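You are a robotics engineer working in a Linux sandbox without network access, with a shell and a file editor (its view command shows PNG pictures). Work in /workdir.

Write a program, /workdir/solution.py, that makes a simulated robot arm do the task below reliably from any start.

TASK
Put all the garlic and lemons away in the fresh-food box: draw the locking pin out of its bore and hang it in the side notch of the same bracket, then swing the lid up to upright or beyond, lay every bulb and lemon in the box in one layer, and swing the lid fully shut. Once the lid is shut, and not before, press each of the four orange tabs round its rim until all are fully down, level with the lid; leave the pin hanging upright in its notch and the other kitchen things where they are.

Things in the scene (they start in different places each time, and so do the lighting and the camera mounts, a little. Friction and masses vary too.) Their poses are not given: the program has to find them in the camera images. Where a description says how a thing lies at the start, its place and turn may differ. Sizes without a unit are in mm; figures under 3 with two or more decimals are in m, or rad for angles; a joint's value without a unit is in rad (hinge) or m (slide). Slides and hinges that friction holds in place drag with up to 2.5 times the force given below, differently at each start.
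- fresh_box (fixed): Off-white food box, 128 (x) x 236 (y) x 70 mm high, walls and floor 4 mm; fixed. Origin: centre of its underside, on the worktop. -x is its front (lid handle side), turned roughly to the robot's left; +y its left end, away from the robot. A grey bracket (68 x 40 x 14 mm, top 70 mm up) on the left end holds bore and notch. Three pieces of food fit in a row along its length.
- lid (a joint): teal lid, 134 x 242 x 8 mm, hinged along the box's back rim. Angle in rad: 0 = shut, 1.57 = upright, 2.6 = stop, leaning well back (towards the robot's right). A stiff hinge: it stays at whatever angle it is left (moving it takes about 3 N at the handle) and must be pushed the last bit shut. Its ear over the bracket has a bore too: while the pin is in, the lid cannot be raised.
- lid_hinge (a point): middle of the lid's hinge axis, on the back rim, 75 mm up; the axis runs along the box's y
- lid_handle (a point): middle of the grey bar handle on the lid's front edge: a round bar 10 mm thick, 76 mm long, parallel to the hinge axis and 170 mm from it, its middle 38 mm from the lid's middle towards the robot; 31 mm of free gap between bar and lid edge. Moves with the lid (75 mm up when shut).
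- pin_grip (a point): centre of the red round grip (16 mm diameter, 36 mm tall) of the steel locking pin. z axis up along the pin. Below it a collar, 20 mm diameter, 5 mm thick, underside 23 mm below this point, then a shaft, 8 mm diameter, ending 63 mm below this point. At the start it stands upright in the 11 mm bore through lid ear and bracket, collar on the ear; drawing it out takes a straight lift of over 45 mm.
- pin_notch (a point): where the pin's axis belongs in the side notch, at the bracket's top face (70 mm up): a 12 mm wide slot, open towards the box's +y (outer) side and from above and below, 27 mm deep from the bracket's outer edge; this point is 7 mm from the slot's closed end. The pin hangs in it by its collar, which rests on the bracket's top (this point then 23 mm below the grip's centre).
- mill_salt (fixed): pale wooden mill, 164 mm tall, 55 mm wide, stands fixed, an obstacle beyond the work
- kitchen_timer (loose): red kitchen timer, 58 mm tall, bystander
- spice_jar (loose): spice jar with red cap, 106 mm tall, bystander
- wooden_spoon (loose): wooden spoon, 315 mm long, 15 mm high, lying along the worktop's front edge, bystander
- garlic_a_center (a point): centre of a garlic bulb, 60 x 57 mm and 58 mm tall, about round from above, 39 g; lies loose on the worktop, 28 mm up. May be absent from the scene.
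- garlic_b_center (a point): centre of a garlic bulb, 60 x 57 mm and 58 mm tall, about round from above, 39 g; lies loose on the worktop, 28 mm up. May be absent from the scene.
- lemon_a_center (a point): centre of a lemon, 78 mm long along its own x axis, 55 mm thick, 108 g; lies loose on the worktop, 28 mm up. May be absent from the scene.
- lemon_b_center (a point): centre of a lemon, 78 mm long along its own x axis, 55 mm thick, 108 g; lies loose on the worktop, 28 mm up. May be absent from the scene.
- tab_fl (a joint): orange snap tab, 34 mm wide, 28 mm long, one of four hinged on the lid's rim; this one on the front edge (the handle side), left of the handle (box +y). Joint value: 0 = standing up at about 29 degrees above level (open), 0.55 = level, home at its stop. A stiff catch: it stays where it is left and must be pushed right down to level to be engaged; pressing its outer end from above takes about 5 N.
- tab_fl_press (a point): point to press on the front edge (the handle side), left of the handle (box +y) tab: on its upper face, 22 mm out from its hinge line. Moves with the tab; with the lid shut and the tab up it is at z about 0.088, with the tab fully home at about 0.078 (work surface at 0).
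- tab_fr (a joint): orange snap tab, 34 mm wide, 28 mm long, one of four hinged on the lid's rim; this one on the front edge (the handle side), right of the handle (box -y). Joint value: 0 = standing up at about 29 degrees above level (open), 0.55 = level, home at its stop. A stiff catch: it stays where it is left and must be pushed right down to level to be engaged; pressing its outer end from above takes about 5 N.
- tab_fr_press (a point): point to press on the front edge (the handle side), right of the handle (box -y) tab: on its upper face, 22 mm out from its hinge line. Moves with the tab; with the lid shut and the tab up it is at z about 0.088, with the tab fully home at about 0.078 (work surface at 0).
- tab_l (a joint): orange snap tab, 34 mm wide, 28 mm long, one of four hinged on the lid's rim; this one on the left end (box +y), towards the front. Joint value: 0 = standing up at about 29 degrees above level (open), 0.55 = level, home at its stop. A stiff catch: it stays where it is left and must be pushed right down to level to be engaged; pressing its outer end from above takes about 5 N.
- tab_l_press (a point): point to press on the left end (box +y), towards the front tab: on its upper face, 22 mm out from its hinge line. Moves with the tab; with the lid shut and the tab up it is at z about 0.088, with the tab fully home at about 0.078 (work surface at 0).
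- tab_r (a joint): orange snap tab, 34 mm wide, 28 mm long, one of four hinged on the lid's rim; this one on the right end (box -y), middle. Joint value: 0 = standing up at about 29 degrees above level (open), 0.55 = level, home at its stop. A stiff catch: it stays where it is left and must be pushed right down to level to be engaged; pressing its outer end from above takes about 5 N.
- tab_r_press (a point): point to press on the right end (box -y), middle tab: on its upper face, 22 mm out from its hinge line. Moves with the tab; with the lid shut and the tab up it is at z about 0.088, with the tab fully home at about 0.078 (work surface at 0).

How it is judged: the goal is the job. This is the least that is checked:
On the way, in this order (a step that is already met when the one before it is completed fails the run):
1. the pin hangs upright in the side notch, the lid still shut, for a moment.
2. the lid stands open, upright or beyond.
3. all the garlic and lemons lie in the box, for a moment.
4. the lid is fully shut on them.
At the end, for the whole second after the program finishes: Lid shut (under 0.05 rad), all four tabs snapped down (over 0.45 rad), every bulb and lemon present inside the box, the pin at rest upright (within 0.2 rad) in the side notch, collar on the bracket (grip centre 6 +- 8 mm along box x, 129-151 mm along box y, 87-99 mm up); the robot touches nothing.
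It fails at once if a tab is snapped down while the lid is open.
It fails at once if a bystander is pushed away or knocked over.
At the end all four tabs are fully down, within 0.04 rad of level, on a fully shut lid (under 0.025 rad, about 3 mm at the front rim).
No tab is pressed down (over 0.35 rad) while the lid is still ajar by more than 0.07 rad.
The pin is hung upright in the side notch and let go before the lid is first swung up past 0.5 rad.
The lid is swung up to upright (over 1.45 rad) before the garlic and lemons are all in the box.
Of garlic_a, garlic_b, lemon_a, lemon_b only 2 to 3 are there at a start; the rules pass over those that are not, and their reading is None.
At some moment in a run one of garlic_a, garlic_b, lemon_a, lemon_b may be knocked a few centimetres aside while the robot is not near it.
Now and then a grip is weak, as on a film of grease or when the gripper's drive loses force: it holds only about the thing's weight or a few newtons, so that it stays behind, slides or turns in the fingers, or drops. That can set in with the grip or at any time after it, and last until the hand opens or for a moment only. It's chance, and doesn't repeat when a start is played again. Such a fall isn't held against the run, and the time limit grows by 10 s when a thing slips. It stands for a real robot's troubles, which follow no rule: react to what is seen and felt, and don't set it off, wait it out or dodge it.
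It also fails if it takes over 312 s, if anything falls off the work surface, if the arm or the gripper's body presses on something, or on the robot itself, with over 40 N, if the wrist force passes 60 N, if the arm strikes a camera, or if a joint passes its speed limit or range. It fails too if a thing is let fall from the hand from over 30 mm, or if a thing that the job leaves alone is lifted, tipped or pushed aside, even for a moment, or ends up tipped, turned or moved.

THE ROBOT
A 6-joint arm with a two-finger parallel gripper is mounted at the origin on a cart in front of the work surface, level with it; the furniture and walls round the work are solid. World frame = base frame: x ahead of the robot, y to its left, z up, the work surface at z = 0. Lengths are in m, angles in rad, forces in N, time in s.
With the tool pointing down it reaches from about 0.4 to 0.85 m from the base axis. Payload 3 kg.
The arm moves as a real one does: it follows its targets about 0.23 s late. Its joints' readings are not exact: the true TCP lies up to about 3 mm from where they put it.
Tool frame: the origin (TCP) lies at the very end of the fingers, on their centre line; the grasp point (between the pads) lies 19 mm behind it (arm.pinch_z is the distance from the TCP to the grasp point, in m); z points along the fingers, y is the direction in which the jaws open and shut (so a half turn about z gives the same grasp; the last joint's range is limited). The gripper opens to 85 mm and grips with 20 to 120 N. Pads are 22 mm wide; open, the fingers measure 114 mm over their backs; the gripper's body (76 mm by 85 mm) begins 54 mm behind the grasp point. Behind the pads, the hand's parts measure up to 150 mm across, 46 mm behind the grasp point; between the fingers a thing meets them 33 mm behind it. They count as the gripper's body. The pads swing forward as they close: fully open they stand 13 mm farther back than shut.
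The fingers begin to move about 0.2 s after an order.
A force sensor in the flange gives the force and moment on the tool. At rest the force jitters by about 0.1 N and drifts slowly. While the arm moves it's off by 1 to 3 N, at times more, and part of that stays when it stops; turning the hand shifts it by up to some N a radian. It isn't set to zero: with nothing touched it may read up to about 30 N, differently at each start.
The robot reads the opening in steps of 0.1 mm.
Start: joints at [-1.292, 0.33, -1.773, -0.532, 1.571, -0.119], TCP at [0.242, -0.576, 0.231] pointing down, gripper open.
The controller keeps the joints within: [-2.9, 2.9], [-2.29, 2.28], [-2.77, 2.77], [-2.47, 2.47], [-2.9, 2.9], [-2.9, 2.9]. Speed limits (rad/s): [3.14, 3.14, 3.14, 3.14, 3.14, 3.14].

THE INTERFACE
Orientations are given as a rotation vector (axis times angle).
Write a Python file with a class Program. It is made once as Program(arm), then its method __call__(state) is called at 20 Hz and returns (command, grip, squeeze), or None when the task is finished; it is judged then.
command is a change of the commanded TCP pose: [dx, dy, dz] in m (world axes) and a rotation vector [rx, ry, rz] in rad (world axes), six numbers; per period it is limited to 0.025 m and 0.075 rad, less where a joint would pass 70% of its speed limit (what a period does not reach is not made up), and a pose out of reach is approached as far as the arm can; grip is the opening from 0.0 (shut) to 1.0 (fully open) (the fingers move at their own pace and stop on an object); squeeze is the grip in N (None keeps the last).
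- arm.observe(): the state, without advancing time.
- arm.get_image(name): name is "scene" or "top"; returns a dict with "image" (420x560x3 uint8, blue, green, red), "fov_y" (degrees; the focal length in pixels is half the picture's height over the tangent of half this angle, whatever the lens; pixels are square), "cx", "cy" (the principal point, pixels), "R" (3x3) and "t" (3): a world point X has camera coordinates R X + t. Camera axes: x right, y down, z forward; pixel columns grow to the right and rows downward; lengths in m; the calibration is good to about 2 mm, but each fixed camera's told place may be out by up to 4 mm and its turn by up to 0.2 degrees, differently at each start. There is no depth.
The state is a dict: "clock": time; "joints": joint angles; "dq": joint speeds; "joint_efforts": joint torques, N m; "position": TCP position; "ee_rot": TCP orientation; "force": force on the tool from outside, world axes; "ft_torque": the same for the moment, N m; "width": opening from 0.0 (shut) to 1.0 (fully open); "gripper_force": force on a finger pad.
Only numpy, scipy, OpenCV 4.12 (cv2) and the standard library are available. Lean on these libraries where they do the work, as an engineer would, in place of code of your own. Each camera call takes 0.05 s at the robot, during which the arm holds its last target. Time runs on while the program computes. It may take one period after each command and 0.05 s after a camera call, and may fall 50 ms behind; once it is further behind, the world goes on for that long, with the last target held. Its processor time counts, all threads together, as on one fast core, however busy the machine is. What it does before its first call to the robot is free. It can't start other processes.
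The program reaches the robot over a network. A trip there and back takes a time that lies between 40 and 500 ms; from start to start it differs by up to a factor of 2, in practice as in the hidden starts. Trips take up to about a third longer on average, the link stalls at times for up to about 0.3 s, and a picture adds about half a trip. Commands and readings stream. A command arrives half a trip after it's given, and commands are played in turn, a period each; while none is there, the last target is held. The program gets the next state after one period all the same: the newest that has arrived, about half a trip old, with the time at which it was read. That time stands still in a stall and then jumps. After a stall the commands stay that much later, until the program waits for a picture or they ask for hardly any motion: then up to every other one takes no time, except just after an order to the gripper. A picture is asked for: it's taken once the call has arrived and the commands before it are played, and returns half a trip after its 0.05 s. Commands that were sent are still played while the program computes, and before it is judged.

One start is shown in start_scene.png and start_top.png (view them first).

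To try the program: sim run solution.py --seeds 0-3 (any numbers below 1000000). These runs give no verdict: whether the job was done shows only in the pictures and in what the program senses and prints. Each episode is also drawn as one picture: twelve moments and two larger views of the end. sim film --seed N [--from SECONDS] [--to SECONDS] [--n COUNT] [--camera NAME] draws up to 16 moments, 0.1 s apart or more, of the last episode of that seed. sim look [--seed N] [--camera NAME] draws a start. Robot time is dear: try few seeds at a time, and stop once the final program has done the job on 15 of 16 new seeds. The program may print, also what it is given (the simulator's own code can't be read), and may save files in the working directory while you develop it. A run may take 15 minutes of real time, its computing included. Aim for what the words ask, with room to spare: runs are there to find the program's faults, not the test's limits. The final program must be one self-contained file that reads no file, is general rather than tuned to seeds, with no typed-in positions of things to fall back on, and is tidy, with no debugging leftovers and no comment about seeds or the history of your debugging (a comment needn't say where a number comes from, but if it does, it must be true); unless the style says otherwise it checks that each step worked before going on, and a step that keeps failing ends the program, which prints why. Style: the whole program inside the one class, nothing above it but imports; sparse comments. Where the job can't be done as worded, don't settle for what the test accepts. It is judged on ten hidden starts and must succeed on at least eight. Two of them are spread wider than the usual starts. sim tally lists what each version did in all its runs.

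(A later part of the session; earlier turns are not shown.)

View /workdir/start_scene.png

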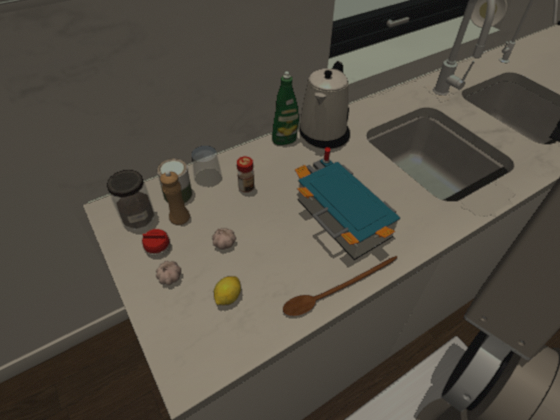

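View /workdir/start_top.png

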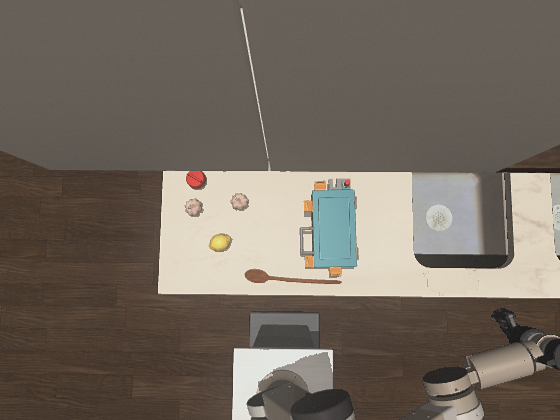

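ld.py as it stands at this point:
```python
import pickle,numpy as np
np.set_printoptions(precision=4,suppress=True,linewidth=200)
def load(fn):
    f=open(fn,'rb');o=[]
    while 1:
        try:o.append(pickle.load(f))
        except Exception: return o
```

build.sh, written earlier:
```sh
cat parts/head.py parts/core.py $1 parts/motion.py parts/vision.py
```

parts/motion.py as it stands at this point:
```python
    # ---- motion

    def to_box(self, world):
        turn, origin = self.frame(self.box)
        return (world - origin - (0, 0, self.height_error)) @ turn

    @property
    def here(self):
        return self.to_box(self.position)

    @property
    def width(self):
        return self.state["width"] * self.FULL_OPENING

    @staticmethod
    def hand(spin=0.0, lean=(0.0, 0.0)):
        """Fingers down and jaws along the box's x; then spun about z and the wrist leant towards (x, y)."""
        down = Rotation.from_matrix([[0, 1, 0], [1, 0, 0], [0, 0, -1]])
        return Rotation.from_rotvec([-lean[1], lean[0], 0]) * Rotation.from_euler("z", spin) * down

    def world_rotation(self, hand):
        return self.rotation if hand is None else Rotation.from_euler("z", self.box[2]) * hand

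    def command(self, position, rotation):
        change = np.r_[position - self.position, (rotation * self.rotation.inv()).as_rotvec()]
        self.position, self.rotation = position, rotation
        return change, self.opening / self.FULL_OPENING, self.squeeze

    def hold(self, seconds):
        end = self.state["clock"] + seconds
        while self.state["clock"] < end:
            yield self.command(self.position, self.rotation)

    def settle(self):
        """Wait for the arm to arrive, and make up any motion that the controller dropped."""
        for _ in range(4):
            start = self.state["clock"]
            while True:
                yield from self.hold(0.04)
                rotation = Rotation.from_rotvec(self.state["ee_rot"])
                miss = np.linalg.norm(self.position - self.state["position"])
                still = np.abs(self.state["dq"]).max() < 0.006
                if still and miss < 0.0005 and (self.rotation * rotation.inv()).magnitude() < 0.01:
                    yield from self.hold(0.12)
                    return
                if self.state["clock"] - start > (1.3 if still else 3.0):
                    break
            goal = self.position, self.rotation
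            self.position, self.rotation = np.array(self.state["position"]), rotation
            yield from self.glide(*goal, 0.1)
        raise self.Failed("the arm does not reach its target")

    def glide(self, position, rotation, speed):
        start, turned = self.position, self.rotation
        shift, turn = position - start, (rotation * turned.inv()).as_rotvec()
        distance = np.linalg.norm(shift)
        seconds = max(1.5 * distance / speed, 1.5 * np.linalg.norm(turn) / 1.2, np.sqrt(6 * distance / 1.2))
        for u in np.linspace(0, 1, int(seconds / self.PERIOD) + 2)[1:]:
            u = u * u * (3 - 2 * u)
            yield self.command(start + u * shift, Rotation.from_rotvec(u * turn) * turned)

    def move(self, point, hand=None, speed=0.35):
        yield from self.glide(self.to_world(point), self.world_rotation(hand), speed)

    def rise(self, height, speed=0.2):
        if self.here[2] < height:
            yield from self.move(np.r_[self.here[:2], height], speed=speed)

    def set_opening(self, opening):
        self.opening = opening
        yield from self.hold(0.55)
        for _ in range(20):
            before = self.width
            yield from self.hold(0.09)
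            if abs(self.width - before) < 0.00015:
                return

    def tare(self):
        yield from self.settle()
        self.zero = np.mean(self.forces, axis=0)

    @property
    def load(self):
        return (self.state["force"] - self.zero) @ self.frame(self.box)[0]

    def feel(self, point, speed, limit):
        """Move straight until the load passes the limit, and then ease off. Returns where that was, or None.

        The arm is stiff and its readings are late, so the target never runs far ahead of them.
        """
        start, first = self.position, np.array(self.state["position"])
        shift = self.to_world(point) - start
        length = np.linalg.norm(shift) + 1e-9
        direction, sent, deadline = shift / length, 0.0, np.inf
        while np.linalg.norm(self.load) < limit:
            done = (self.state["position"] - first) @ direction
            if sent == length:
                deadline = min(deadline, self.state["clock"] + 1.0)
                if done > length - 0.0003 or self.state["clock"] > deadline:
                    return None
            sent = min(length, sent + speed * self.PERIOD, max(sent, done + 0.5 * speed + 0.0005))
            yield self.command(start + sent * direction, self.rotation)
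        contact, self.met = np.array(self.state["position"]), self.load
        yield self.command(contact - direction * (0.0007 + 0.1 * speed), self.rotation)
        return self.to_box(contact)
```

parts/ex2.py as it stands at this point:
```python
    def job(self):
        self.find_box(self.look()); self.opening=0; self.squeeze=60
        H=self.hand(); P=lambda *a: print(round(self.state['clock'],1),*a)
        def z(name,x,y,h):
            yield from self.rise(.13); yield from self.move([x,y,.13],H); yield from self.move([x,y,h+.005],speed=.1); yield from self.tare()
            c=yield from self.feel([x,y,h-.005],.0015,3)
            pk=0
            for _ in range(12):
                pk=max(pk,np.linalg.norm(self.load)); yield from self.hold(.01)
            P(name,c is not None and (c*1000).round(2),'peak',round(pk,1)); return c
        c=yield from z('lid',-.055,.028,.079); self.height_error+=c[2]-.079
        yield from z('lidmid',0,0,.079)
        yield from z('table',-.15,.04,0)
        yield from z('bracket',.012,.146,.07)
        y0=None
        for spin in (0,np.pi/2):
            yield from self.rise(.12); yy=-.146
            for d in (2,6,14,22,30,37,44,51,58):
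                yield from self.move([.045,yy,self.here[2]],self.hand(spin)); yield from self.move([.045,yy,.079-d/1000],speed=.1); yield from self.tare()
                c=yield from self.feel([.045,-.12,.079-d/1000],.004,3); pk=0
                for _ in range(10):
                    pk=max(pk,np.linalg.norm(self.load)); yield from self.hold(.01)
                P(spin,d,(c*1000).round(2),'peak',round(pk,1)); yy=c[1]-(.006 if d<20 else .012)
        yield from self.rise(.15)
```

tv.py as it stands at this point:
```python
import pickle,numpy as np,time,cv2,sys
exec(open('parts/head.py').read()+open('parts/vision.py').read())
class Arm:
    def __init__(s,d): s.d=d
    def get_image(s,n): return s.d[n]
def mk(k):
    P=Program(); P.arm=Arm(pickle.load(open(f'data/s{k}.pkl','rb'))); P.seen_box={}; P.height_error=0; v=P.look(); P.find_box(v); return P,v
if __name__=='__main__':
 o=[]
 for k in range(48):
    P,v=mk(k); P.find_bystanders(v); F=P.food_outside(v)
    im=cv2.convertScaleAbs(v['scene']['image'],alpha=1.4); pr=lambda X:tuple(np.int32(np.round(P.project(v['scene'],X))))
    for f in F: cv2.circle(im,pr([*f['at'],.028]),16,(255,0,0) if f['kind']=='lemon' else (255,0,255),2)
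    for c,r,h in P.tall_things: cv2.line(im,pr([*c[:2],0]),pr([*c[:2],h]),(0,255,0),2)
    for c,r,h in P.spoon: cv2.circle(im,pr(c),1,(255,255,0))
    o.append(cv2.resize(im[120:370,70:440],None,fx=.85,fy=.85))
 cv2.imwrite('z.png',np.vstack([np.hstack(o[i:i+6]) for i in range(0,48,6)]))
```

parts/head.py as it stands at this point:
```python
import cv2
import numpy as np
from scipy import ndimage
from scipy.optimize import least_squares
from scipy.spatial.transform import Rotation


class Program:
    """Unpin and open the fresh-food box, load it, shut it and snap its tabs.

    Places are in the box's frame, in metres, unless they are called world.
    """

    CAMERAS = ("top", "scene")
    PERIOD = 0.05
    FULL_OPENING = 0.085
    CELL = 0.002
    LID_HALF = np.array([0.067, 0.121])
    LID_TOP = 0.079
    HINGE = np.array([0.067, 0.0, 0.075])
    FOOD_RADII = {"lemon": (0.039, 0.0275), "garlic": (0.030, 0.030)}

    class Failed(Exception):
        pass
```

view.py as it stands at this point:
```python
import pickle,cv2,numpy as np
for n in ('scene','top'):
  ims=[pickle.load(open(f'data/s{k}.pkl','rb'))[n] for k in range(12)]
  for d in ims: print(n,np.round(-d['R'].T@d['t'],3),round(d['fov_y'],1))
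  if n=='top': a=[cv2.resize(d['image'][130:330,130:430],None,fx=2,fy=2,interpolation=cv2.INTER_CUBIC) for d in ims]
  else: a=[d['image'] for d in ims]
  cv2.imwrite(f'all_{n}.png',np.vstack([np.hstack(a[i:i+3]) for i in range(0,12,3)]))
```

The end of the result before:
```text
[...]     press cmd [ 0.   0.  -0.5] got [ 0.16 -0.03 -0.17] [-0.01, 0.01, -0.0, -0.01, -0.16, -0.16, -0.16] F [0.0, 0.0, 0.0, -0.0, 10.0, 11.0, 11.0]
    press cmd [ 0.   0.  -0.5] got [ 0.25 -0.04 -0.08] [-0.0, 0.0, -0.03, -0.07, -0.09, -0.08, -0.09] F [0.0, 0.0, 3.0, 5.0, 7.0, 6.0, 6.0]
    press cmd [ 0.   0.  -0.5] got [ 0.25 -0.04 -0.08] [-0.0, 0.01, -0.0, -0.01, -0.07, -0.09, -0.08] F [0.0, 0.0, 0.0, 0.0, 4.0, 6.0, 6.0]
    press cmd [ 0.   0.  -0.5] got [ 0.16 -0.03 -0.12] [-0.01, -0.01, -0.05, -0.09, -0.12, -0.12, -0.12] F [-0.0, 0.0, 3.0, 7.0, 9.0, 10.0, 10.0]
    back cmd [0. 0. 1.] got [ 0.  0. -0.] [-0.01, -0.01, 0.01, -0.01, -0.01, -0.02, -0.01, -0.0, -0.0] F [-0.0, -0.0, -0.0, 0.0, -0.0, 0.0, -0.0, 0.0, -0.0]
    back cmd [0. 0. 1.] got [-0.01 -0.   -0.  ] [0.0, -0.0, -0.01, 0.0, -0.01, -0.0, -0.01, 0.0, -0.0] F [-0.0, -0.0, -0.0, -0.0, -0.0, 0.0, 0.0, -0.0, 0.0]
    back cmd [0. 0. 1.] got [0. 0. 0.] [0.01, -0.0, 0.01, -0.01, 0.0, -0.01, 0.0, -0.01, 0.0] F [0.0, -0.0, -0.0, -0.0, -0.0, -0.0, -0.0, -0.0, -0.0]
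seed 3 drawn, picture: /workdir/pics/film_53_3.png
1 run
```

```bash
cd /workdir; python3 - <<'E'
from ld import *
L=load('logs/r1.log')
q0=L[110][0]['joints']
for i,(st,p,g,b,h) in enumerate(L):
    t=st['clock']
    if (5.5<t<15 and i%3==0) or (t>22 and i%4==0): print(round(st['clock'],2),(p[2]*1000).round(2),(st['position'][2]*1000).round(2),st['force'].round(1),((st['joints']-q0)*1000)[:4].round(2),st['joint_efforts'][:4].round(2))
E
```

```text
5.57 96.3 95.57 [1.8 0.3 0.9] [ 0.    0.01 -0.01 -0.08] [ 15.46 -47.89   4.68  -2.2 ]
5.72 96.3 95.58 [1.9 0.1 1.1] [ 0.01  0.01  0.   -0.08] [ 15.47 -60.05   5.89   1.66]
5.87 96.3 95.2 [2.2 0.2 0.3] [ 0.    0.02 -0.02  1.51] [ 15.48 -72.18   7.05   1.69]
6.02 96.3 95.75 [2.4 0.8 0.1] [ 0.   -1.37  0.    2.68] [ 15.48 -69.58   8.25   2.12]
6.17 96.3 96.34 [2.5 1.  0.6] [ 0.   -2.58 -0.    3.25] [ 15.48 -69.76   9.46   2.02]
6.32 97.6 96.53 [2.6 0.8 0.6] [ 0.01 -3.01 -0.01  3.54] [ 15.47 -69.8   10.66   2.04]
6.47 97.6 96.64 [2.8 0.9 0.6] [ 0.01 -3.34 -0.03  3.87] [ 15.47 -70.82  12.22   2.19]
6.61 97.6 97.24 [2.7 1.  0.8] [ 0.01 -5.19 -0.01  6.04] [ 15.45 -69.65  14.81   2.04]
6.77 97.6 97.58 [2.7 0.8 0.9] [ 0.01 -6.23 -0.01  7.23] [ 15.47 -69.67  17.51   2.  ]
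6.92 97.6 97.65 [2.6 0.7 0.6] [ 0.01 -6.49 -0.01  7.58] [ 15.49 -69.73  19.94   2.01]
7.07 97.6 97.67 [2.1 0.5 1. ] [ 0.01 -6.55 -0.01  7.68] [ 15.46 -69.72  22.36   2.03]
7.22 97.6 97.67 [2.4 0.3 0.5] [-0.01 -6.57 -0.02  7.71] [ 15.46 -69.73  24.79   2.01]
7.32 97.6 97.67 [2.2 0.7 0.6] [ 0.02 -6.57 -0.02  7.71] [ 15.48 -69.73  26.4    2.03]
7.52 96.3 97.68 [2.4 0.6 0.7] [ 0.01 -6.59 -0.01  7.72] [ 15.48 -69.73  29.61   2.04]
7.66 96.3 97.68 [2.4 0.5 0.8] [ 0.01 -6.58 -0.01  7.72] [ 15.48 -69.61  31.86   1.99]
7.82 96.3 97.67 [2.5 0.6 1. ] [ 0.01 -6.58 -0.02  7.71] [ 15.46 -53.52  32.89  -2.21]
7.97 96.3 97.68 [2.6 0.6 0.8] [ 0.01 -6.58 -0.01  7.71] [ 15.47 -40.68  33.94  -6.65]
8.11 96.3 97.69 [2.5 0.5 0.9] [ 0.01 -6.58  0.    7.7 ] [ 15.48 -29.12  34.98 -10.42]
8.27 96.3 97.69 [2.5 0.4 0.7] [ 0.01 -6.59 -0.    7.72] [ 15.47 -16.29  36.25 -14.46]
8.42 96.3 98.71 [ 2.5 -0.3 -0.3] [ 0.01 -6.58  1.15  5.33] [ 15.47  -4.19  32.38 -13.13]
8.57 96.3 97.72 [ 2.4  0.4 -0.7] [ 0.01 -4.6   1.27  4.67] [ 15.47 -11.3   31.26 -13.34]
8.72 96.3 97.34 [ 2.1  0.7 -0.3] [ 0.01 -3.78  1.26  4.24] [ 15.48 -11.25  29.86 -13.33]
8.87 96.8 97.21 [ 2.3  0.7 -0.6] [ 0.   -3.48  1.26  4.02] [ 15.47 -11.19  28.53 -13.3 ]
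9.01 96.8 97.18 [ 2.3  0.8 -0.4] [ 0.01 -3.4   1.26  3.97] [ 15.47 -14.4   27.54 -12.61]
9.17 96.8 97.19 [ 2.4  0.8 -0.3] [ 0.01 -3.41  1.28  3.96] [ 15.46 -19.55  26.69 -10.89]
9.32 96.8 97.19 [ 2.3  0.6 -0.4] [ 0.01 -3.42  1.27  3.98] [ 15.49 -23.86  25.81  -9.45]
9.47 96.8 97.19 [ 2.2  0.8 -0.2] [ 0.01 -3.41  1.27  3.97] [ 15.49 -28.07  24.93  -8.11]
9.61 96.8 97.19 [ 2.1  0.7 -0.2] [ 0.   -3.43  1.27  3.97] [ 15.48 -32.06  24.07  -6.87]
9.76 96.8 97.18 [ 2.4  0.8 -0.1] [ 0.   -3.4   1.26  3.97] [ 15.46 -36.3   23.2   -5.6 ]
9.92 96.8 97.18 [ 2.3  0.8 -0.2] [ 0.   -3.41  1.26  3.97] [ 15.48 -40.72  22.25  -4.24]
10.06 97.4 97.19 [ 2.2  0.8 -0. ] [ 0.01 -3.43  1.26  3.98] [ 15.45 -44.7   21.39  -3.01]
10.22 98.0 97.18 [ 2.3  0.7 -0.1] [ 0.01 -3.41  1.27  3.97] [ 15.48 -50.28  20.53  -1.45]
10.37 98.0 97.18 [ 2.1  0.9 -0.4] [ 0.01 -3.42  1.26  3.98] [ 15.49 -65.08  20.64   2.58]
10.52 98.0 96.95 [1.9 0.2 0.4] [ 0.01 -4.16  1.26  6.9 ] [ 15.47 -70.18  21.06   1.85]
10.67 98.0 97.92 [ 2.6 -0.1 -0.2] [ 0.   -6.23  1.25  7.99] [ 15.44 -69.68  21.41   2.03]
10.82 98.0 98.3 [ 2.7  0.  -0.1] [ 0.01 -7.07  1.26  8.52] [ 15.45 -69.72  21.7    2.  ]
10.97 98.0 98.44 [ 2.5  0.3 -0. ] [ 0.01 -7.4   1.26  8.73] [ 15.48 -69.73  21.95   2.01]
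11.08 98.0 98.49 [ 2.8  0.3 -0.2] [ 0.01 -7.5   1.26  8.82] [ 15.46 -69.74  22.16   2.02]
11.26 98.0 98.52 [ 2.6  0.1 -0. ] [ 0.02 -7.56  1.28  8.87] [ 15.48 -69.74  22.41   2.03]
11.41 97.92 98.51 [ 2.6  0.3 -0.1] [ 0.01 -7.57  1.25  8.9 ] [ 15.48 -69.74  22.7    2.04]
11.57 97.7 98.52 [ 2.3  0.2 -0.2] [ 0.01 -7.6   1.26  8.91] [ 15.47 -69.73  22.96   2.01]
11.72 97.47 98.52 [ 2.5  0.4 -0.2] [ 0.02 -7.59  1.26  8.92] [ 15.46 -68.11  23.03   1.65]
11.85 97.25 98.52 [ 2.4  0.  -0.2] [ 0.02 -7.59  1.26  8.9 ] [ 15.47 -64.78  22.9    0.7 ]
12.02 97.02 98.52 [ 2.3  0.2 -0.1] [ 0.   -7.58  1.27  8.9 ] [ 15.47 -57.87  22.46  -1.38]
12.17 96.8 98.51 [ 2.6 -0.1 -0.3] [ 0.01 -7.59  1.26  8.91] [ 15.49 -49.47  21.84  -3.99]
12.32 96.57 98.52 [ 2.5  0.2 -0.3] [ 0.   -7.59  1.27  8.92] [ 15.47 -38.97  21.    -7.24]
12.46 97.8 98.5 [ 2.5 -0.  -0.2] [ 0.01 -7.57  1.26  8.92] [ 15.46 -27.1   20.03 -10.92]
12.62 97.8 98.53 [ 2.5  0.2 -0.1] [ 0.   -7.6   1.27  8.91] [ 15.47 -16.6   19.13 -14.79]
12.77 97.8 98.51 [2.5 0.2 0. ] [ 0.01 -7.58  1.26  8.91] [ 15.48 -17.74  19.46 -14.6 ]
12.92 97.8 98.52 [ 2.7  0.4 -0.2] [ 0.   -7.58  1.27  8.91] [ 15.46 -16.29  19.61 -14.68]
13.07 97.8 98.52 [ 2.2  0.6 -0.5] [ 0.02 -7.59  1.27  8.91] [ 15.48 -14.51  19.68 -15.1 ]
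13.22 97.8 98.84 [ 2.6 -0.1  0.2] [ 0.01 -7.58  1.27  7.53] [ 15.49 -12.7   19.72 -12.97]
13.37 97.8 98.84 [ 2.4  0.3 -0.3] [ 0.01 -7.58  1.26  7.48] [ 15.49 -10.84  19.75 -12.81]
13.52 97.8 98.85 [ 2.5 -0.1  0. ] [ 0.02 -7.59  1.26  7.48] [ 15.45  -8.98  19.79 -12.  ]
13.67 97.72 98.86 [ 2.8  0.2 -0.6] [ 0.   -7.59  1.26  7.48] [ 15.46  -7.15  19.85 -11.2 ]
13.82 97.5 98.86 [ 2.9 -0.2 -0.4] [ 0.01 -7.6   1.27  7.48] [ 15.47  -5.29  19.9  -10.4 ]
13.97 97.27 98.32 [ 2.9  0.1 -0.1] [ 0.   -6.69  1.26  7.48] [ 15.48 -11.6   19.8   -9.88]
14.12 97.05 97.97 [ 2.7  0.7 -0. ] [-0.   -6.1   1.26  7.47] [ 15.48 -11.17  19.5  -10.17]
14.27 96.82 97.81 [ 2.3  0.7 -0.1] [ 0.   -5.83  1.27  7.48] [ 15.46 -11.09  18.91 -11.17]
14.42 96.6 97.57 [ 2.7 -0.   0.2] [ 0.   -5.43  1.27  7.47] [ 15.45 -11.12  18.12 -12.88]
14.56 96.37 97.29 [ 2.3  0.3 -0.4] [ 0.01 -4.97  1.26  7.48] [ 15.47 -11.1   17.23 -15.06]
14.72 96.96 97.45 [ 1.5  0.6 -0.3] [ 0.02 -4.4   1.26  5.34] [ 15.48 -11.12  15.95 -13.34]
14.87 97.62 97.29 [ 1.6  0.  -0.4] [ 0.01 -3.83  1.27  4.59] [ 15.47 -11.32  14.6  -13.28]
22.12 79.0 79.55 [2.9 0.2 1.1] [ -0.09  41.54  -5.86 -47.5 ] [-11.67 -13.05  -1.22 -13.3 ]
22.32 78.6 79.55 [3.  0.1 1.2] [ -0.08  41.52  -5.87 -47.5 ] [-11.44 -13.79  -1.6  -13.21]
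22.52 78.5 79.56 [3.  0.2 1. ] [ -0.09  41.52  -5.86 -47.51] [-11.14 -11.32  -2.22 -13.86]
22.72 78.5 79.63 [3.  0.5 1.2] [ -0.09  41.93  -5.86 -48.88] [-10.88 -12.31  -3.07 -12.86]
22.92 78.5 78.93 [2.6 0.9 0.6] [ -0.09  42.78  -6.49 -49.12] [-10.64 -11.79   0.83 -13.03]
23.11 78.5 78.69 [3.4 0.4 0.7] [ -0.1   42.78  -7.1  -49.12] [-10.37 -12.16   0.3  -12.78]
23.32 78.2 78.69 [3.5 0.5 0.9] [ -0.08  42.78  -7.11 -49.12] [-10.09 -12.63   0.29 -12.49]
23.52 78.0 78.7 [3.6 0.4 0.6] [ -0.08  42.78  -7.11 -49.14] [ -9.85 -11.26   1.03 -12.62]
23.71 78.0 78.7 [3.4 0.4 0.5] [ -0.1   42.78  -7.11 -49.13] [ -9.62  -5.03   3.03 -14.19]
23.92 78.0 78.54 [-5.4  1.6 11.3] [ -0.09  43.6   -7.12 -50.56] [ -9.48  -7.92   3.8  -12.75]
24.12 78.0 78.53 [-5.9  1.6 11.5] [ -0.08  43.64  -7.1  -50.63] [ -9.5   -7.79   3.78 -12.76]
24.32 77.8 78.53 [-6.   1.5 11.8] [ -0.08  43.65  -7.11 -50.64] [ -9.5   -7.76   3.8  -12.76]
24.52 77.5 78.53 [-6.3  1.7 12.3] [ -0.08  43.68  -7.1  -50.69] [ -9.49  -7.55   3.75 -12.77]
24.72 77.5 78.5 [-7.5  2.  14.4] [ -0.08  44.09  -7.09 -51.58] [ -9.5   -6.56   3.49 -12.28]
24.92 77.5 78.44 [-12.3   2.5  18.5] [ -0.08  44.4   -7.1  -52.16] [ -9.49  -5.1    3.32 -12.45]
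25.12 77.5 78.45 [-10.2   2.6  17.4] [ -0.08  44.5   -7.09 -52.45] [ -9.5   -5.27   3.32 -12.2 ]
25.32 77.4 78.45 [-10.3   2.6  17.7] [ -0.07  44.51  -7.09 -52.48] [ -9.5   -5.21   3.32 -12.22]
25.51 77.0 78.46 [-10.3   2.5  18. ] [ -0.07  44.5   -7.08 -52.47] [ -9.5   -5.11   3.32 -12.24]
25.71 77.0 78.45 [-10.4   2.5  17.7] [ -0.07  44.51  -7.1  -52.47] [ -9.48  -1.25   3.12 -13.13]
25.92 77.0 78.41 [-10.9   2.9  19.6] [ -0.07  44.95  -7.08 -53.42] [ -9.49  -4.5    2.87 -11.7 ]
26.12 77.0 78.36 [-13.9   3.1  23.3] [ -0.06  45.37  -7.08 -54.31] [ -9.51  -2.71   2.82 -11.6 ]
26.32 77.0 78.37 [-13.8   3.2  23.6] [ -0.05  45.38  -7.08 -54.34] [ -9.49  -2.65   2.8  -11.63]
26.52 76.6 78.36 [-14.2   3.3  23.4] [ -0.06  45.39  -7.09 -54.34] [ -9.48  -2.63   2.83 -11.63]
26.72 76.5 78.32 [-16.3   3.5  25.9] [ -0.05  45.58  -7.09 -54.67] [ -9.51  -1.69   2.67 -11.6 ]
26.92 76.5 78.26 [-22.2   3.4  31.4] [ -0.03  45.97  -7.12 -55.44] [ -9.48   0.08   2.41 -11.64]
27.11 76.5 78.24 [-24.1   3.7  32.8] [ -0.02  46.1   -7.12 -55.69] [ -9.48   0.58   2.35 -11.71]
27.31 76.5 78.25 [-24.6   3.5  33.2] [ -0.01  46.11  -7.11 -55.74] [ -9.48   0.66   2.32 -11.7 ]
27.52 77.5 78.24 [-24.5   3.7  32.9] [ -0.01  46.13  -7.11 -55.75] [ -9.51   0.67   2.32 -11.71]
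27.7 77.5 78.24 [-24.6   3.6  33.1] [ -0.02  46.13  -7.11 -55.73] [-9.48 -7.74  2.75 -9.98]
27.91 77.5 78.23 [-24.6   3.3  33.4] [ -0.02  46.13  -7.11 -55.73] [ -9.52 -14.19   3.17  -7.64]
28.12 77.5 78.23 [-24.8   3.4  33.2] [ -0.02  46.13  -7.12 -55.75] [ -9.48 -15.29   3.25  -7.13]
28.32 77.5 78.24 [-24.5   3.4  33. ] [ -0.    46.13  -7.11 -55.73] [ -9.49 -15.48   3.27  -7.07]
28.52 77.5 78.24 [-24.6   3.4  33.4] [ -0.01  46.13  -7.11 -55.75] [ -9.51 -15.49   3.26  -7.06]
28.72 78.5 78.24 [-24.7   3.5  33. ] [ -0.03  46.13  -7.11 -55.75] [ -9.49 -15.5    3.27  -7.05]
28.92 78.5 78.24 [-24.8   3.2  33. ] [ -0.01  46.12  -7.12 -55.75] [ -9.47 -21.47   3.55  -5.91]
29.12 78.5 78.24 [-24.3   3.5  33. ] [ -0.01  46.13  -7.12 -55.75] [ -9.49 -29.78   4.08  -3.22]
29.32 78.5 78.24 [-24.6   3.8  33.2] [ -0.    46.13  -7.11 -55.74] [ -9.5  -31.35   4.22  -2.54]
29.52 78.5 78.25 [-24.4   3.5  33.2] [ -0.02  46.11  -7.12 -55.74] [ -9.5  -31.59   4.22  -2.4 ]
29.68 78.5 78.24 [-24.4   3.6  33.4] [ -0.02  46.13  -7.11 -55.75] [ -9.5  -31.66   4.23  -2.38]
29.92 79.5 78.24 [-24.5   3.7  33.4] [ -0.03  46.12  -7.12 -55.74] [ -9.47 -31.66   4.23  -2.36]
30.11 79.5 78.24 [-24.3   3.6  33.4] [ -0.03  46.14  -7.11 -55.75] [ -9.49 -32.4    4.25  -2.28]
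30.31 79.5 78.24 [-24.6   3.5  33.3] [ -0.    46.12  -7.13 -55.74] [ -9.5  -44.71   4.99   0.98]
30.52 79.5 78.24 [-24.6   3.6  33.3] [ -0.02  46.13  -7.11 -55.75] [ -9.48 -47.29   5.16   2.06]
30.72 79.5 78.23 [-24.7   3.7  33.3] [ -0.01  46.14  -7.12 -55.74] [ -9.5  -47.69   5.22   2.26]
30.89 79.5 78.25 [-24.3   3.6  33.4] [ -0.01  46.11  -7.12 -55.76] [ -9.48 -47.78   5.2    2.29]
31.11 79.5 78.24 [-24.3   3.8  33.6] [ -0.01  46.13  -7.11 -55.73] [ -9.48 -47.77   5.22   2.3 ]
31.32 93.76 78.24 [-24.5   3.6  33.2] [ -0.02  46.12  -7.12 -55.74] [ -9.48 -48.16   5.23   2.35]
31.52 115.79 79.42 [ 2.7  0.6 -0.8] [ -0.03  39.62  -7.12 -44.17] [ -9.49 -79.5   13.14   3.11]
```

```bash
cd /workdir; python3 - <<'E'
s=open('parts/motion.py').read()
a=s.index("    def settle");b=s.index("    def glide")
s=s[:a]+'''    def settle(self, tolerance=0.001):
        """Wait for the arm to come to rest, and make up any motion that the controller dropped."""
        for _ in range(3):
            start, quiet = self.state["clock"], 0
            while quiet < 3 and self.state["clock"] - start < 2.0:
                yield from self.hold(0.01)
                rotation = Rotation.from_rotvec(self.state["ee_rot"])
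                miss = np.linalg.norm(self.position - self.state["position"])
                quiet = quiet + 1 if miss < tolerance and np.abs(self.state["dq"]).max() < 0.02 else 0
            if miss < 0.004 and (self.rotation * rotation.inv()).magnitude() < 0.02:
                return
            goal = self.position, self.rotation
            self.position, self.rotation = np.array(self.state["position"]), rotation
            yield from self.glide(*goal, 0.05)
        raise self.Failed("the arm does not reach its target")

'''+s[b:]
a=s.index("    def feel")
s=s[:a]+'''    def feel(self, point, speed, limit):
        """Move straight until the load passes the limit, and then ease off. Returns where that was, or None.

        The arm is stiff and its readings are late, so the target never runs far ahead of them.
        """
        start, goal = self.position, self.to_world(point)
        length = np.linalg.norm(goal - start) + 1e-9
        direction, sent, clock = (goal - start) / length, 0.0, None
        deadline = self.state["clock"] + 2 * length / speed + 3.0
        while (load := np.linalg.norm(self.load)) < limit:
            done = (self.state["position"] - start) @ direction
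            if sent == length:
                deadline = min(deadline, self.state["clock"] + 0.8)
            if self.state["clock"] > deadline or (sent == length and done > length - 0.0005):
                return None
            if self.state["clock"] != clock:
                lead = 0.5 * speed + 0.0015 + load / 4000
                sent = min(length, sent + speed * self.PERIOD, max(sent, done + lead))
            clock = self.state["clock"]
            yield self.command(start + sent * direction, self.rotation)
        contact = np.array(self.state["position"])
        yield self.command(contact - direction * 0.002, self.rotation)
        return self.to_box(contact)

'''
open('parts/motion.py','w').write(s)
s=open('parts/ex2.py').read()
s=s.replace("        yield from z('lidmid',0,0,.079)\n","").replace("-.15,.04,0)",".17,0,0)").replace("        yield from z('bracket',.012,.146,.07)\n","        yield from z('pin',.04,.138,.12)\n        H=self.hand(np.pi/2)\n        yield from z('bracket',-.003,.148,.07)\n").replace(".0015,3",".002,4").replace(".004,3",".004,4").replace("rise(.12); yy=-.146","rise(.13); yy=-.146")
open('parts/ex2.py','w').write(s)
E
(sh build.sh parts/ex2.py; cat parts/dbg.py) > ex2.py; sim run ex2.py --seeds 3
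```

```text
seed 3: stopped at 82.29 s: the force at the wrist passed 60 N (82.29 s)
  peaks (forces smoothed over 0.04 s; joint_speed as a share of its limit): {'wrist_N': 60.97, 'joint_speed': 0.36}
  printed:
    log 2
    8.5 lid [-54.73  28.13  78.63] peak 10.3
    16.5 table [ 1.7037e+02  4.0000e-02 -1.2000e-01] peak 16.8
    22.9 pin [ 40.31 138.08 120.3 ] peak 7.3
    30.5 bracket [ -3.   148.24  70.25] peak 13.4
    39.3 0 2 [  45.1  -130.94   77.44] peak 11.9
    42.3 0 6 [  45.82 -133.03   73.58] peak 17.2
    45.8 0 14 [  45.21 -133.01   65.51] peak 22.1
    49.3 0 22 [  45.21 -132.96   57.51] peak 22.5
    54.4 0 30 [  45.19 -132.91   49.5 ] peak 22.0
    57.4 0 37 [  46.35 -142.88   42.44] peak 4.8
    60.3 0 44 [  46.4  -152.92   35.41] peak 5.1
    62.9 0 51 [  45.28 -164.79   28.06] peak 9.0
    68.3 0 58 [  45.2  -163.59   21.48] peak 12.4
    78.1 1.5707963267948966 2 [  45.19 -128.49   77.46] peak 13.9
    81.5 1.5707963267948966 6 [  45.22 -128.63   73.54] peak 16.3
seed 3 drawn, picture: /workdir/pics/film_54_3.png
1 run
```

```bash
cd /workdir; cat > parts/ex2.py <<'E'
    def job(self):
        self.find_box(self.look()); self.opening=0; self.squeeze=60
        H=self.hand(); P=lambda *a: print(round(self.state['clock'],1),*a)
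        yield from self.move([0,0,.13],H); yield from self.move([0,0,.084],speed=.1); yield from self.tare()
        c=yield from self.feel([0,0,.074],.002,4); self.height_error+=c[2]-.079
        for spin,ds in ((np.pi/2,(8,32,39,46,53,62)),(0,(6,10,15,22,28,34,40,46,52,58))):
            yield from self.rise(.12); xx=.092
            for d in ds:
                yield from self.move([xx,0,self.here[2]],self.hand(spin)); yield from self.move([xx,0,.079-d/1000],speed=.05); yield from self.tare()
                c=yield from self.feel([.06,0,.079-d/1000],.005,4)
                P(spin,d,(c*1000).round(2)); xx=c[0]+.014
        yield from self.rise(.15)

E
(sh build.sh parts/ex2.py; cat parts/dbg.py) > ex2.py; sim run ex2.py --seeds 3
```

```text
seed 3: ran (86.27 s)
  peaks (forces smoothed over 0.04 s; joint_speed as a share of its limit): {'wrist_N': 17.27, 'joint_speed': 0.4}
  printed:
    log 3
    15.4 1.5707963267948966 8 [7.881e+01 1.000e-02 7.160e+01]
    20.5 1.5707963267948966 32 [78.79  0.13 47.76]
    25.2 1.5707963267948966 39 [78.77  0.2  40.74]
    29.4 1.5707963267948966 46 [8.127e+01 3.000e-02 3.371e+01]
    34.1 1.5707963267948966 53 [8.129e+01 1.000e-02 2.662e+01]
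    38.8 1.5707963267948966 62 [81.14  0.1  17.78]
    47.7 0 6 [7.441e+01 5.000e-02 7.366e+01]
    51.0 0 10 [80.28  0.11 69.64]
    55.4 0 15 [ 8.14e+01 -2.00e-02  6.46e+01]
    60.1 0 22 [8.152e+01 4.000e-02 5.770e+01]
    64.7 0 28 [81.67  0.09 51.74]
    69.5 0 34 [8.179e+01 8.000e-02 4.574e+01]
    74.0 0 40 [84.2   0.13 39.85]
    76.3 0 46 [96.95  0.73 33.99]
    79.8 0 52 [1.0226e+02 4.0000e-02 2.7730e+01]
    83.7 0 58 [1.0672e+02 3.0000e-02 2.1770e+01]
seed 3 drawn, picture: /workdir/pics/film_55_3.png
1 run
```

```bash
cd /workdir; python3 - <<'E'
s=open('parts/head.py').read()
s=s.replace('''    FOOD_RADII =''','''    HANDLE_RADIUS, HANDLE_Y = 0.170, -0.038
    LID_OPEN = 2.35
    LID_SPOT = np.array([-0.053, 0.028, LID_TOP])
    BORE = np.array([0.040, 0.138, 0.102])
    NOTCH = np.array([0.006, 0.140, 0.093])
    # Middle of each tab's hinge line, and the way it points.
    TABS = {"front left": ((-0.067, 0.070), (-1, 0)), "front right": ((-0.067, -0.103), (-1, 0)),
            "right": ((0.0, -0.121), (0, -1)), "left": ((-0.041, 0.121), (0, 1))}
    TAB_HOME = 0.078
    LOOKOUT = np.array([0.20, -0.04, 0.255])
    FOOD_DEPTH = 0.015
    FOOD_RADII =''')
open('parts/head.py','w').write(s)
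E
cat > parts/plan.py <<'E'
    # ---- clearances

    @staticmethod
    def hand_outline(opening):
        """Points on the outside of the hand, in the tool's frame."""
        half = opening / 2
        swing = 0.0572 - np.sqrt(0.0575 ** 2 - (half - 0.0055) ** 2)
        finger = [(0, 7, 11), (9, 13, 11), (24, 14, 11), (38, 15, 11), (42, 21, 13.5), (46, 29.5, 13.5), (51, 33, 13.5)]
        rows = [(swing + back / 1000, half + out / 1000, side / 1000) for back, out, side in finger]
        rows += [(0.075, (half + 0.104) / 2, 0.0135), (0.098, 0.069, 0.0135)]
        points = [(across, sign * out, -back) for back, out, side in rows for sign in (-1, 1)
                  for across in (-side, 0, side)]
        points += [(0.042 * np.cos(a), 0.046 * np.sin(a), -back) for back in (0.073, 0.11, 0.15, 0.19, 0.23)
                   for a in np.arange(8) * np.pi / 4]
        return np.array(points)

    @staticmethod
    def corner_gap(sideways, upwards):
        """Signed distance from a solid that one clears by going round it or over it."""
        return np.where((sideways > 0) & (upwards > 0), np.hypot(sideways, upwards), np.maximum(sideways, upwards))

    def clearance(self, points, posts, food):
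        """Least distance of each set of points from upright cylinders and pieces of food."""
        x, y, z = np.moveaxis(points, -1, 0)
        low, high = points.min(axis=(0, 1)) - 0.02, points.max(axis=(0, 1)) + 0.02
        gaps = np.ones(x.shape)
        for spot, radius, height in posts:
            if np.all(spot[:2] + radius > low[:2]) and np.all(spot[:2] - radius < high[:2]):
                gaps = np.minimum(gaps, self.corner_gap(np.hypot(x - spot[0], y - spot[1]) - radius, z - height))
        for item in food:
            long, short = self.FOOD_RADII[item["kind"]]
            along = np.array([np.cos(item["angle"]), np.sin(item["angle"])])
            rise = np.maximum(z - 0.031, 0) ** 2
            for shift, radius in [(0, short)] + [(s, long - 0.018) for s in (-0.018, 0.018) if long > short]:
                spot = item["at"] + shift * along
                gaps = np.minimum(gaps, np.sqrt((x - spot[0]) ** 2 + (y - spot[1]) ** 2 + rise) - radius)
        return gaps.min(axis=1)

    def box_clearance(self, points, inside):
        """Least distance of each set of points from the open box and its lid."""
        x, y, z = np.moveaxis(points, -1, 0)
        beyond = np.maximum(np.abs(x) - 0.060, np.abs(y) - 0.114)
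        walls = self.corner_gap(-beyond if inside else beyond - 0.004, z - 0.070)
        over_lid = (z - 0.081) * -np.cos(self.lid) - np.maximum(x - 0.062, 0) * np.sin(self.lid)
        lid = self.corner_gap(np.maximum(0.062 - x, np.abs(y) - 0.15), over_lid)
        return np.minimum(walls, lid).min(axis=1)

    def hand_points(self, hand, centre, depth, opening):
        return hand.apply(self.hand_outline(opening) + (0, 0, depth)) + centre

    def plan_pick(self, item, others):
        """The hand's turn and opening that keep it clearest of everything round a piece of food."""
        if item["kind"] == "lemon":
            spins = [(item["angle"] + np.pi / 2 + off, 0.02 * abs(off)) for off in (0, -0.15, 0.15, -0.3, 0.3)]
        else:
            spins = [(spin, 0.0005 * abs(np.sin(spin))) for spin in np.arange(12) * np.pi / 12]
        leans = [(0, 0)] + [(size * np.cos(a), size * np.sin(a)) for size in (0.15, 0.3)
                            for a in np.arange(8) * np.pi / 4]
        options = [(self.hand((spin + np.pi / 2) % np.pi - np.pi / 2, lean), opening,
                    cost + 0.02 * np.hypot(*lean) + 0.3 * (self.FULL_OPENING - opening))
                   for spin, cost in spins for lean in leans for opening in (0.085, 0.077, 0.070)]
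        centre = np.r_[item["at"], 0.028]
        points = np.array([self.hand_points(hand, centre, self.FOOD_DEPTH, opening) for hand, opening, _ in options])
        bracket = [(np.array([x, 0.138]), 0.026, 0.07) for x in (0.0, 0.04)] + [(self.NOTCH, 0.01, 0.112)]
        world_x = points @ self.frame(self.box)[0][0] + self.box[0]
        room = np.min([self.clearance(points, self.tall_things + self.spoon + bracket, []),
                       self.clearance(points, [], others) + 0.005,
                       self.box_clearance(points, inside=False),
                       self.corner_gap(0.79 - world_x, points[..., 2] - 0.16).min(axis=1),
                       3 * points[..., 2].min(axis=1)], axis=0)
        best = np.argmax(np.minimum(room, 0.016) - [cost for _, _, cost in options])
        return options[best][0], options[best][1], room[best]

    def plan_place(self, kind, inside, slot):
        """Where, and with what turn of the hand, to lay a piece near a given place along the box."""
        long, short = self.FOOD_RADII[kind]
        around = np.arange(16) * np.pi / 8
        girth = np.column_stack([long * np.cos(around), short * np.sin(around), np.full(16, -self.FOOD_DEPTH)])
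        spots = np.array([(x, y, 0.032) for x in np.arange(-0.012, 0.013, 0.003)
                          for y in slot + np.arange(-0.012, 0.013, 0.004)])
        best = (-np.inf,)
        for spin in np.radians(np.arange(-90, 90, 10)):
            for lean in -np.sign(slot) * np.array([0, 0.12, 0.24] if abs(slot) > 0.03 else [0]):
                hand = self.hand(spin, (0, lean))
                fingers = self.hand_points(hand, spots[:, None], self.FOOD_DEPTH, 2 * short + 0.004)
                piece = hand.apply(girth + (0, 0, self.FOOD_DEPTH)) + spots[:, None]
                points = np.concatenate([fingers, piece], axis=1)
                room = np.minimum(self.box_clearance(points, inside=True),
                                  self.clearance(points, [(self.NOTCH, 0.01, 0.112)], inside))
                score = (np.minimum(room, 0.008) - 0.008 * abs(lean) - 0.2 * np.abs(spots[:, 1] - slot)
                         - 0.02 * np.abs(spots[:, 0]))
                i = np.argmax(score)
                if score[i] > best[0]:
                    best = score[i], spots[i], hand, room[i]
        return best[1:]

E
cat > tp.py <<'E'
import numpy as np,time,itertools,pickle
exec(''.join(open(f'parts/{n}.py').read() for n in('head','motion','plan','vision')))
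P=Program(); P.lid=2.35
for kinds in (['lemon','lemon','garlic'],['lemon','garlic','lemon'],['garlic','lemon','lemon'],['lemon','garlic','garlic'],['garlic','garlic','lemon'],['garlic','lemon','garlic']):
  for slots in ((.074,-.074,0),(0,.074,-.074)):
    ins=[];o=[]
    for k,s in zip(kinds,slots):
        t=time.process_time(); c,h,r=P.plan_place(k,ins,s); ax=h.apply([1,0,0]); ang=np.arctan2(ax[1],ax[0])
        ins.append(dict(kind=k,at=c[:2],angle=ang)); o.append(f"{k[0]} {np.round(c[:2]*1000)} sp{np.degrees(ang)-90:.0f} ln{-h.apply([0,0,1])[1]:.2f} room {r*1000:.1f}")
    print(' | '.join(o),round(time.process_time()-t,2))
class Arm:
    def __init__(s,d): s.d=d
    def get_image(s,n): return s.d[n]
for k in range(48):
    P.arm=Arm(pickle.load(open(f'data/s{k}.pkl','rb'))); P.seen_box={}; P.height_error=0; v=P.look(); P.find_box(v); P.find_bystanders(v); F=P.food_outside(v); o=[]
    for f in F:
        t=time.process_time(); h,op,r=P.plan_pick(f,[g for g in F if g is not f]); o.append(f"{f['kind'][0]} {op*1000:.0f} lean {np.hypot(*h.apply([0,0,1])[:2]):.2f} room {r*1000:.0f} t{time.process_time()-t:.2f}")
    print(k,' | '.join(o))
E
python3 tp.py
```

```text
l [-0. 66.] sp-51 ln-0.24 room 8.8 | l [ -0. -66.] sp-51 ln0.24 room 9.3 | g [-0.  0.] sp50 ln-0.00 room 4.4 0.01
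l [-0.  0.] sp-90 ln-0.00 room 21.0 | l [-3. 74.] sp-41 ln-0.24 room 4.7 | g [ -6. -70.] sp41 ln0.24 room 4.7 0.03
l [-0. 66.] sp-51 ln-0.24 room 8.8 | g [ -0. -66.] sp-51 ln0.24 room 7.7 | l [-3.  0.] sp-40 ln-0.00 room 2.8 0.01
l [-0.  0.] sp-90 ln-0.00 room 21.0 | g [-6. 70.] sp-41 ln-0.24 room 4.7 | l [ -3. -74.] sp41 ln0.24 room 4.7 0.03
g [-0. 66.] sp-51 ln-0.24 room 7.7 | l [ -0. -66.] sp-51 ln0.24 room 9.3 | l [3. 0.] sp-40 ln-0.00 room 2.4 0.01
g [-0.  0.] sp-90 ln-0.00 room 21.0 | l [-3. 74.] sp-41 ln-0.24 room 4.7 | l [ -3. -74.] sp41 ln0.24 room 4.7 0.03
l [-0. 66.] sp-51 ln-0.24 room 8.8 | g [ -0. -66.] sp-51 ln0.24 room 7.7 | g [-0.  0.] sp40 ln-0.00 room 3.5 0.01
l [-0.  0.] sp-90 ln-0.00 room 21.0 | g [-6. 70.] sp-41 ln-0.24 room 4.7 | g [ -6. -70.] sp41 ln0.24 room 4.7 0.03
g [-0. 66.] sp-51 ln-0.24 room 7.7 | g [ -0. -66.] sp-51 ln0.24 room 7.7 | l [-0.  0.] sp-40 ln-0.00 room 2.5 0.01
g [-0.  0.] sp-90 ln-0.00 room 21.0 | g [-6. 70.] sp-41 ln-0.24 room 4.7 | l [ -3. -74.] sp41 ln0.24 room 4.7 0.03
g [-0. 66.] sp-51 ln-0.24 room 7.7 | l [ -0. -66.] sp-51 ln0.24 room 9.3 | g [-0.  0.] sp40 ln-0.00 room 3.5 0.01
g [-0.  0.] sp-90 ln-0.00 room 21.0 | l [-3. 74.] sp-41 ln-0.24 room 4.7 | g [ -6. -70.] sp41 ln0.24 room 4.7 0.03
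0 l 85 lean 0.00 room 77 t0.06 | l 85 lean 0.00 room 79 t0.04 | g 85 lean 0.00 room 33 t0.10
1 l 85 lean 0.00 room 43 t0.04 | l 85 lean 0.00 room 41 t0.05 | g 85 lean 0.00 room 34 t0.10
2 l 85 lean 0.00 room 41 t0.04 | l 85 lean 0.00 room 37 t0.04 | g 85 lean 0.00 room 31 t0.10
3 l 85 lean 0.00 room 25 t0.04 | l 85 lean 0.00 room 75 t0.04 | g 85 lean 0.00 room 63 t0.11
4 l 85 lean 0.00 room 22 t0.04 | g 85 lean 0.00 room 24 t0.16
5 l 85 lean 0.00 room 53 t0.04 | g 85 lean 0.00 room 50 t0.15
6 l 85 lean 0.00 room 79 t0.05 | g 85 lean 0.00 room 60 t0.09
7 l 85 lean 0.00 room 30 t0.04 | g 85 lean 0.00 room 48 t0.09 | g 85 lean 0.00 room 36 t0.16
8 l 85 lean 0.00 room 79 t0.04 | g 85 lean 0.00 room 51 t0.09
9 l 85 lean 0.00 room 79 t0.04 | g 85 lean 0.00 room 50 t0.09 | g 85 lean 0.00 room 50 t0.10
10 l 85 lean 0.00 room 61 t0.04 | g 85 lean 0.00 room 61 t0.18
11 l 85 lean 0.15 room 17 t0.21 | l 85 lean 0.00 room 48 t0.05
12 l 85 lean 0.00 room 19 t0.08 | l 85 lean 0.00 room 38 t0.04 | g 85 lean 0.00 room 57 t0.13
13 l 85 lean 0.15 room 19 t0.04 | l 85 lean 0.00 room 71 t0.05 | g 85 lean 0.00 room 56 t0.16
14 l 85 lean 0.00 room 42 t0.04 | g 85 lean 0.00 room 51 t0.22
15 l 85 lean 0.00 room 51 t0.05 | l 85 lean 0.00 room 45 t0.05 | g 85 lean 0.00 room 23 t0.14
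16 l 85 lean 0.00 room 21 t0.04 | l 85 lean 0.00 room 15 t0.07 | g 85 lean 0.00 room 17 t0.15
17 l 85 lean 0.00 room 17 t0.05 | g 85 lean 0.00 room 55 t0.14 | g 85 lean 0.00 room 19 t0.10
18 l 85 lean 0.00 room 44 t0.04 | l 85 lean 0.15 room 15 t0.07
19 l 85 lean 0.00 room 25 t0.04 | l 85 lean 0.00 room 45 t0.05
20 l 85 lean 0.00 room 17 t0.04 | g 85 lean 0.00 room 34 t0.09 | g 85 lean 0.00 room 43 t0.09
21 g 85 lean 0.00 room 65 t0.15 | g 85 lean 0.00 room 43 t0.11
22 l 85 lean 0.00 room 73 t0.05 | g 85 lean 0.00 room 67 t0.10 | g 85 lean 0.00 room 51 t0.19
23 l 85 lean 0.00 room 36 t0.06 | g 85 lean 0.00 room 27 t0.13 | g 85 lean 0.00 room 35 t0.20
24 l 85 lean 0.00 room 53 t0.09 | l 85 lean 0.00 room 39 t0.10
25 l 85 lean 0.00 room 75 t0.05 | l 85 lean 0.00 room 59 t0.07
26 l 85 lean 0.00 room 67 t0.05 | g 85 lean 0.00 room 31 t0.09
27 l 85 lean 0.00 room 79 t0.04 | g 85 lean 0.00 room 42 t0.16
28 g 85 lean 0.00 room 61 t0.16 | g 85 lean 0.00 room 54 t0.09
29 l 85 lean 0.00 room 79 t0.04 | g 85 lean 0.00 room 22 t0.16
30 l 85 lean 0.00 room 79 t0.05 | g 85 lean 0.00 room 47 t0.10 | g 85 lean 0.00 room 48 t0.10
31 l 85 lean 0.00 room 29 t0.06 | g 85 lean 0.00 room 79 t0.09
32 g 85 lean 0.00 room 59 t0.14 | g 85 lean 0.00 room 23 t0.16
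33 g 85 lean 0.00 room 44 t0.10 | g 85 lean 0.00 room 28 t0.17
34 l 85 lean 0.00 room 79 t0.04 | g 85 lean 0.00 room 31 t0.10
35 l 85 lean 0.00 room 79 t0.04 | l 85 lean 0.00 room 79 t0.04 | g 85 lean 0.00 room 45 t0.10
36 l 85 lean 0.00 room 50 t0.04 | l 85 lean 0.00 room 79 t0.04 | g 85 lean 0.00 room 79 t0.09
37 l 85 lean 0.00 room 61 t0.05 | l 85 lean 0.00 room 56 t0.04 | g 85 lean 0.00 room 65 t0.10
38 l 85 lean 0.00 room 40 t0.07 | g 85 lean 0.00 room 79 t0.09 | g 85 lean 0.00 room 59 t0.09
39 l 85 lean 0.00 room 34 t0.04 | g 85 lean 0.00 room 22 t0.14
40 l 85 lean 0.00 room 56 t0.05 | g 85 lean 0.00 room 37 t0.17
41 l 85 lean 0.00 room 31 t0.05 | l 85 lean 0.00 room 22 t0.07 | g 85 lean 0.00 room 53 t0.10
42 l 85 lean 0.00 room 57 t0.06 | g 85 lean 0.00 room 79 t0.09
43 l 85 lean 0.00 room 64 t0.05 | g 85 lean 0.00 room 54 t0.10 | g 85 lean 0.00 room 54 t0.10
44 g 85 lean 0.00 room 34 t0.12 | g 85 lean 0.00 room 72 t0.16
45 l 85 lean 0.00 room 46 t0.04 | g 85 lean 0.00 room 79 t0.09
46 g 85 lean 0.00 room 15 t0.13 | g 85 lean 0.00 room 42 t0.13
47 l 85 lean 0.00 room 79 t0.06 | g 85 lean 0.00 room 35 t0.10
```

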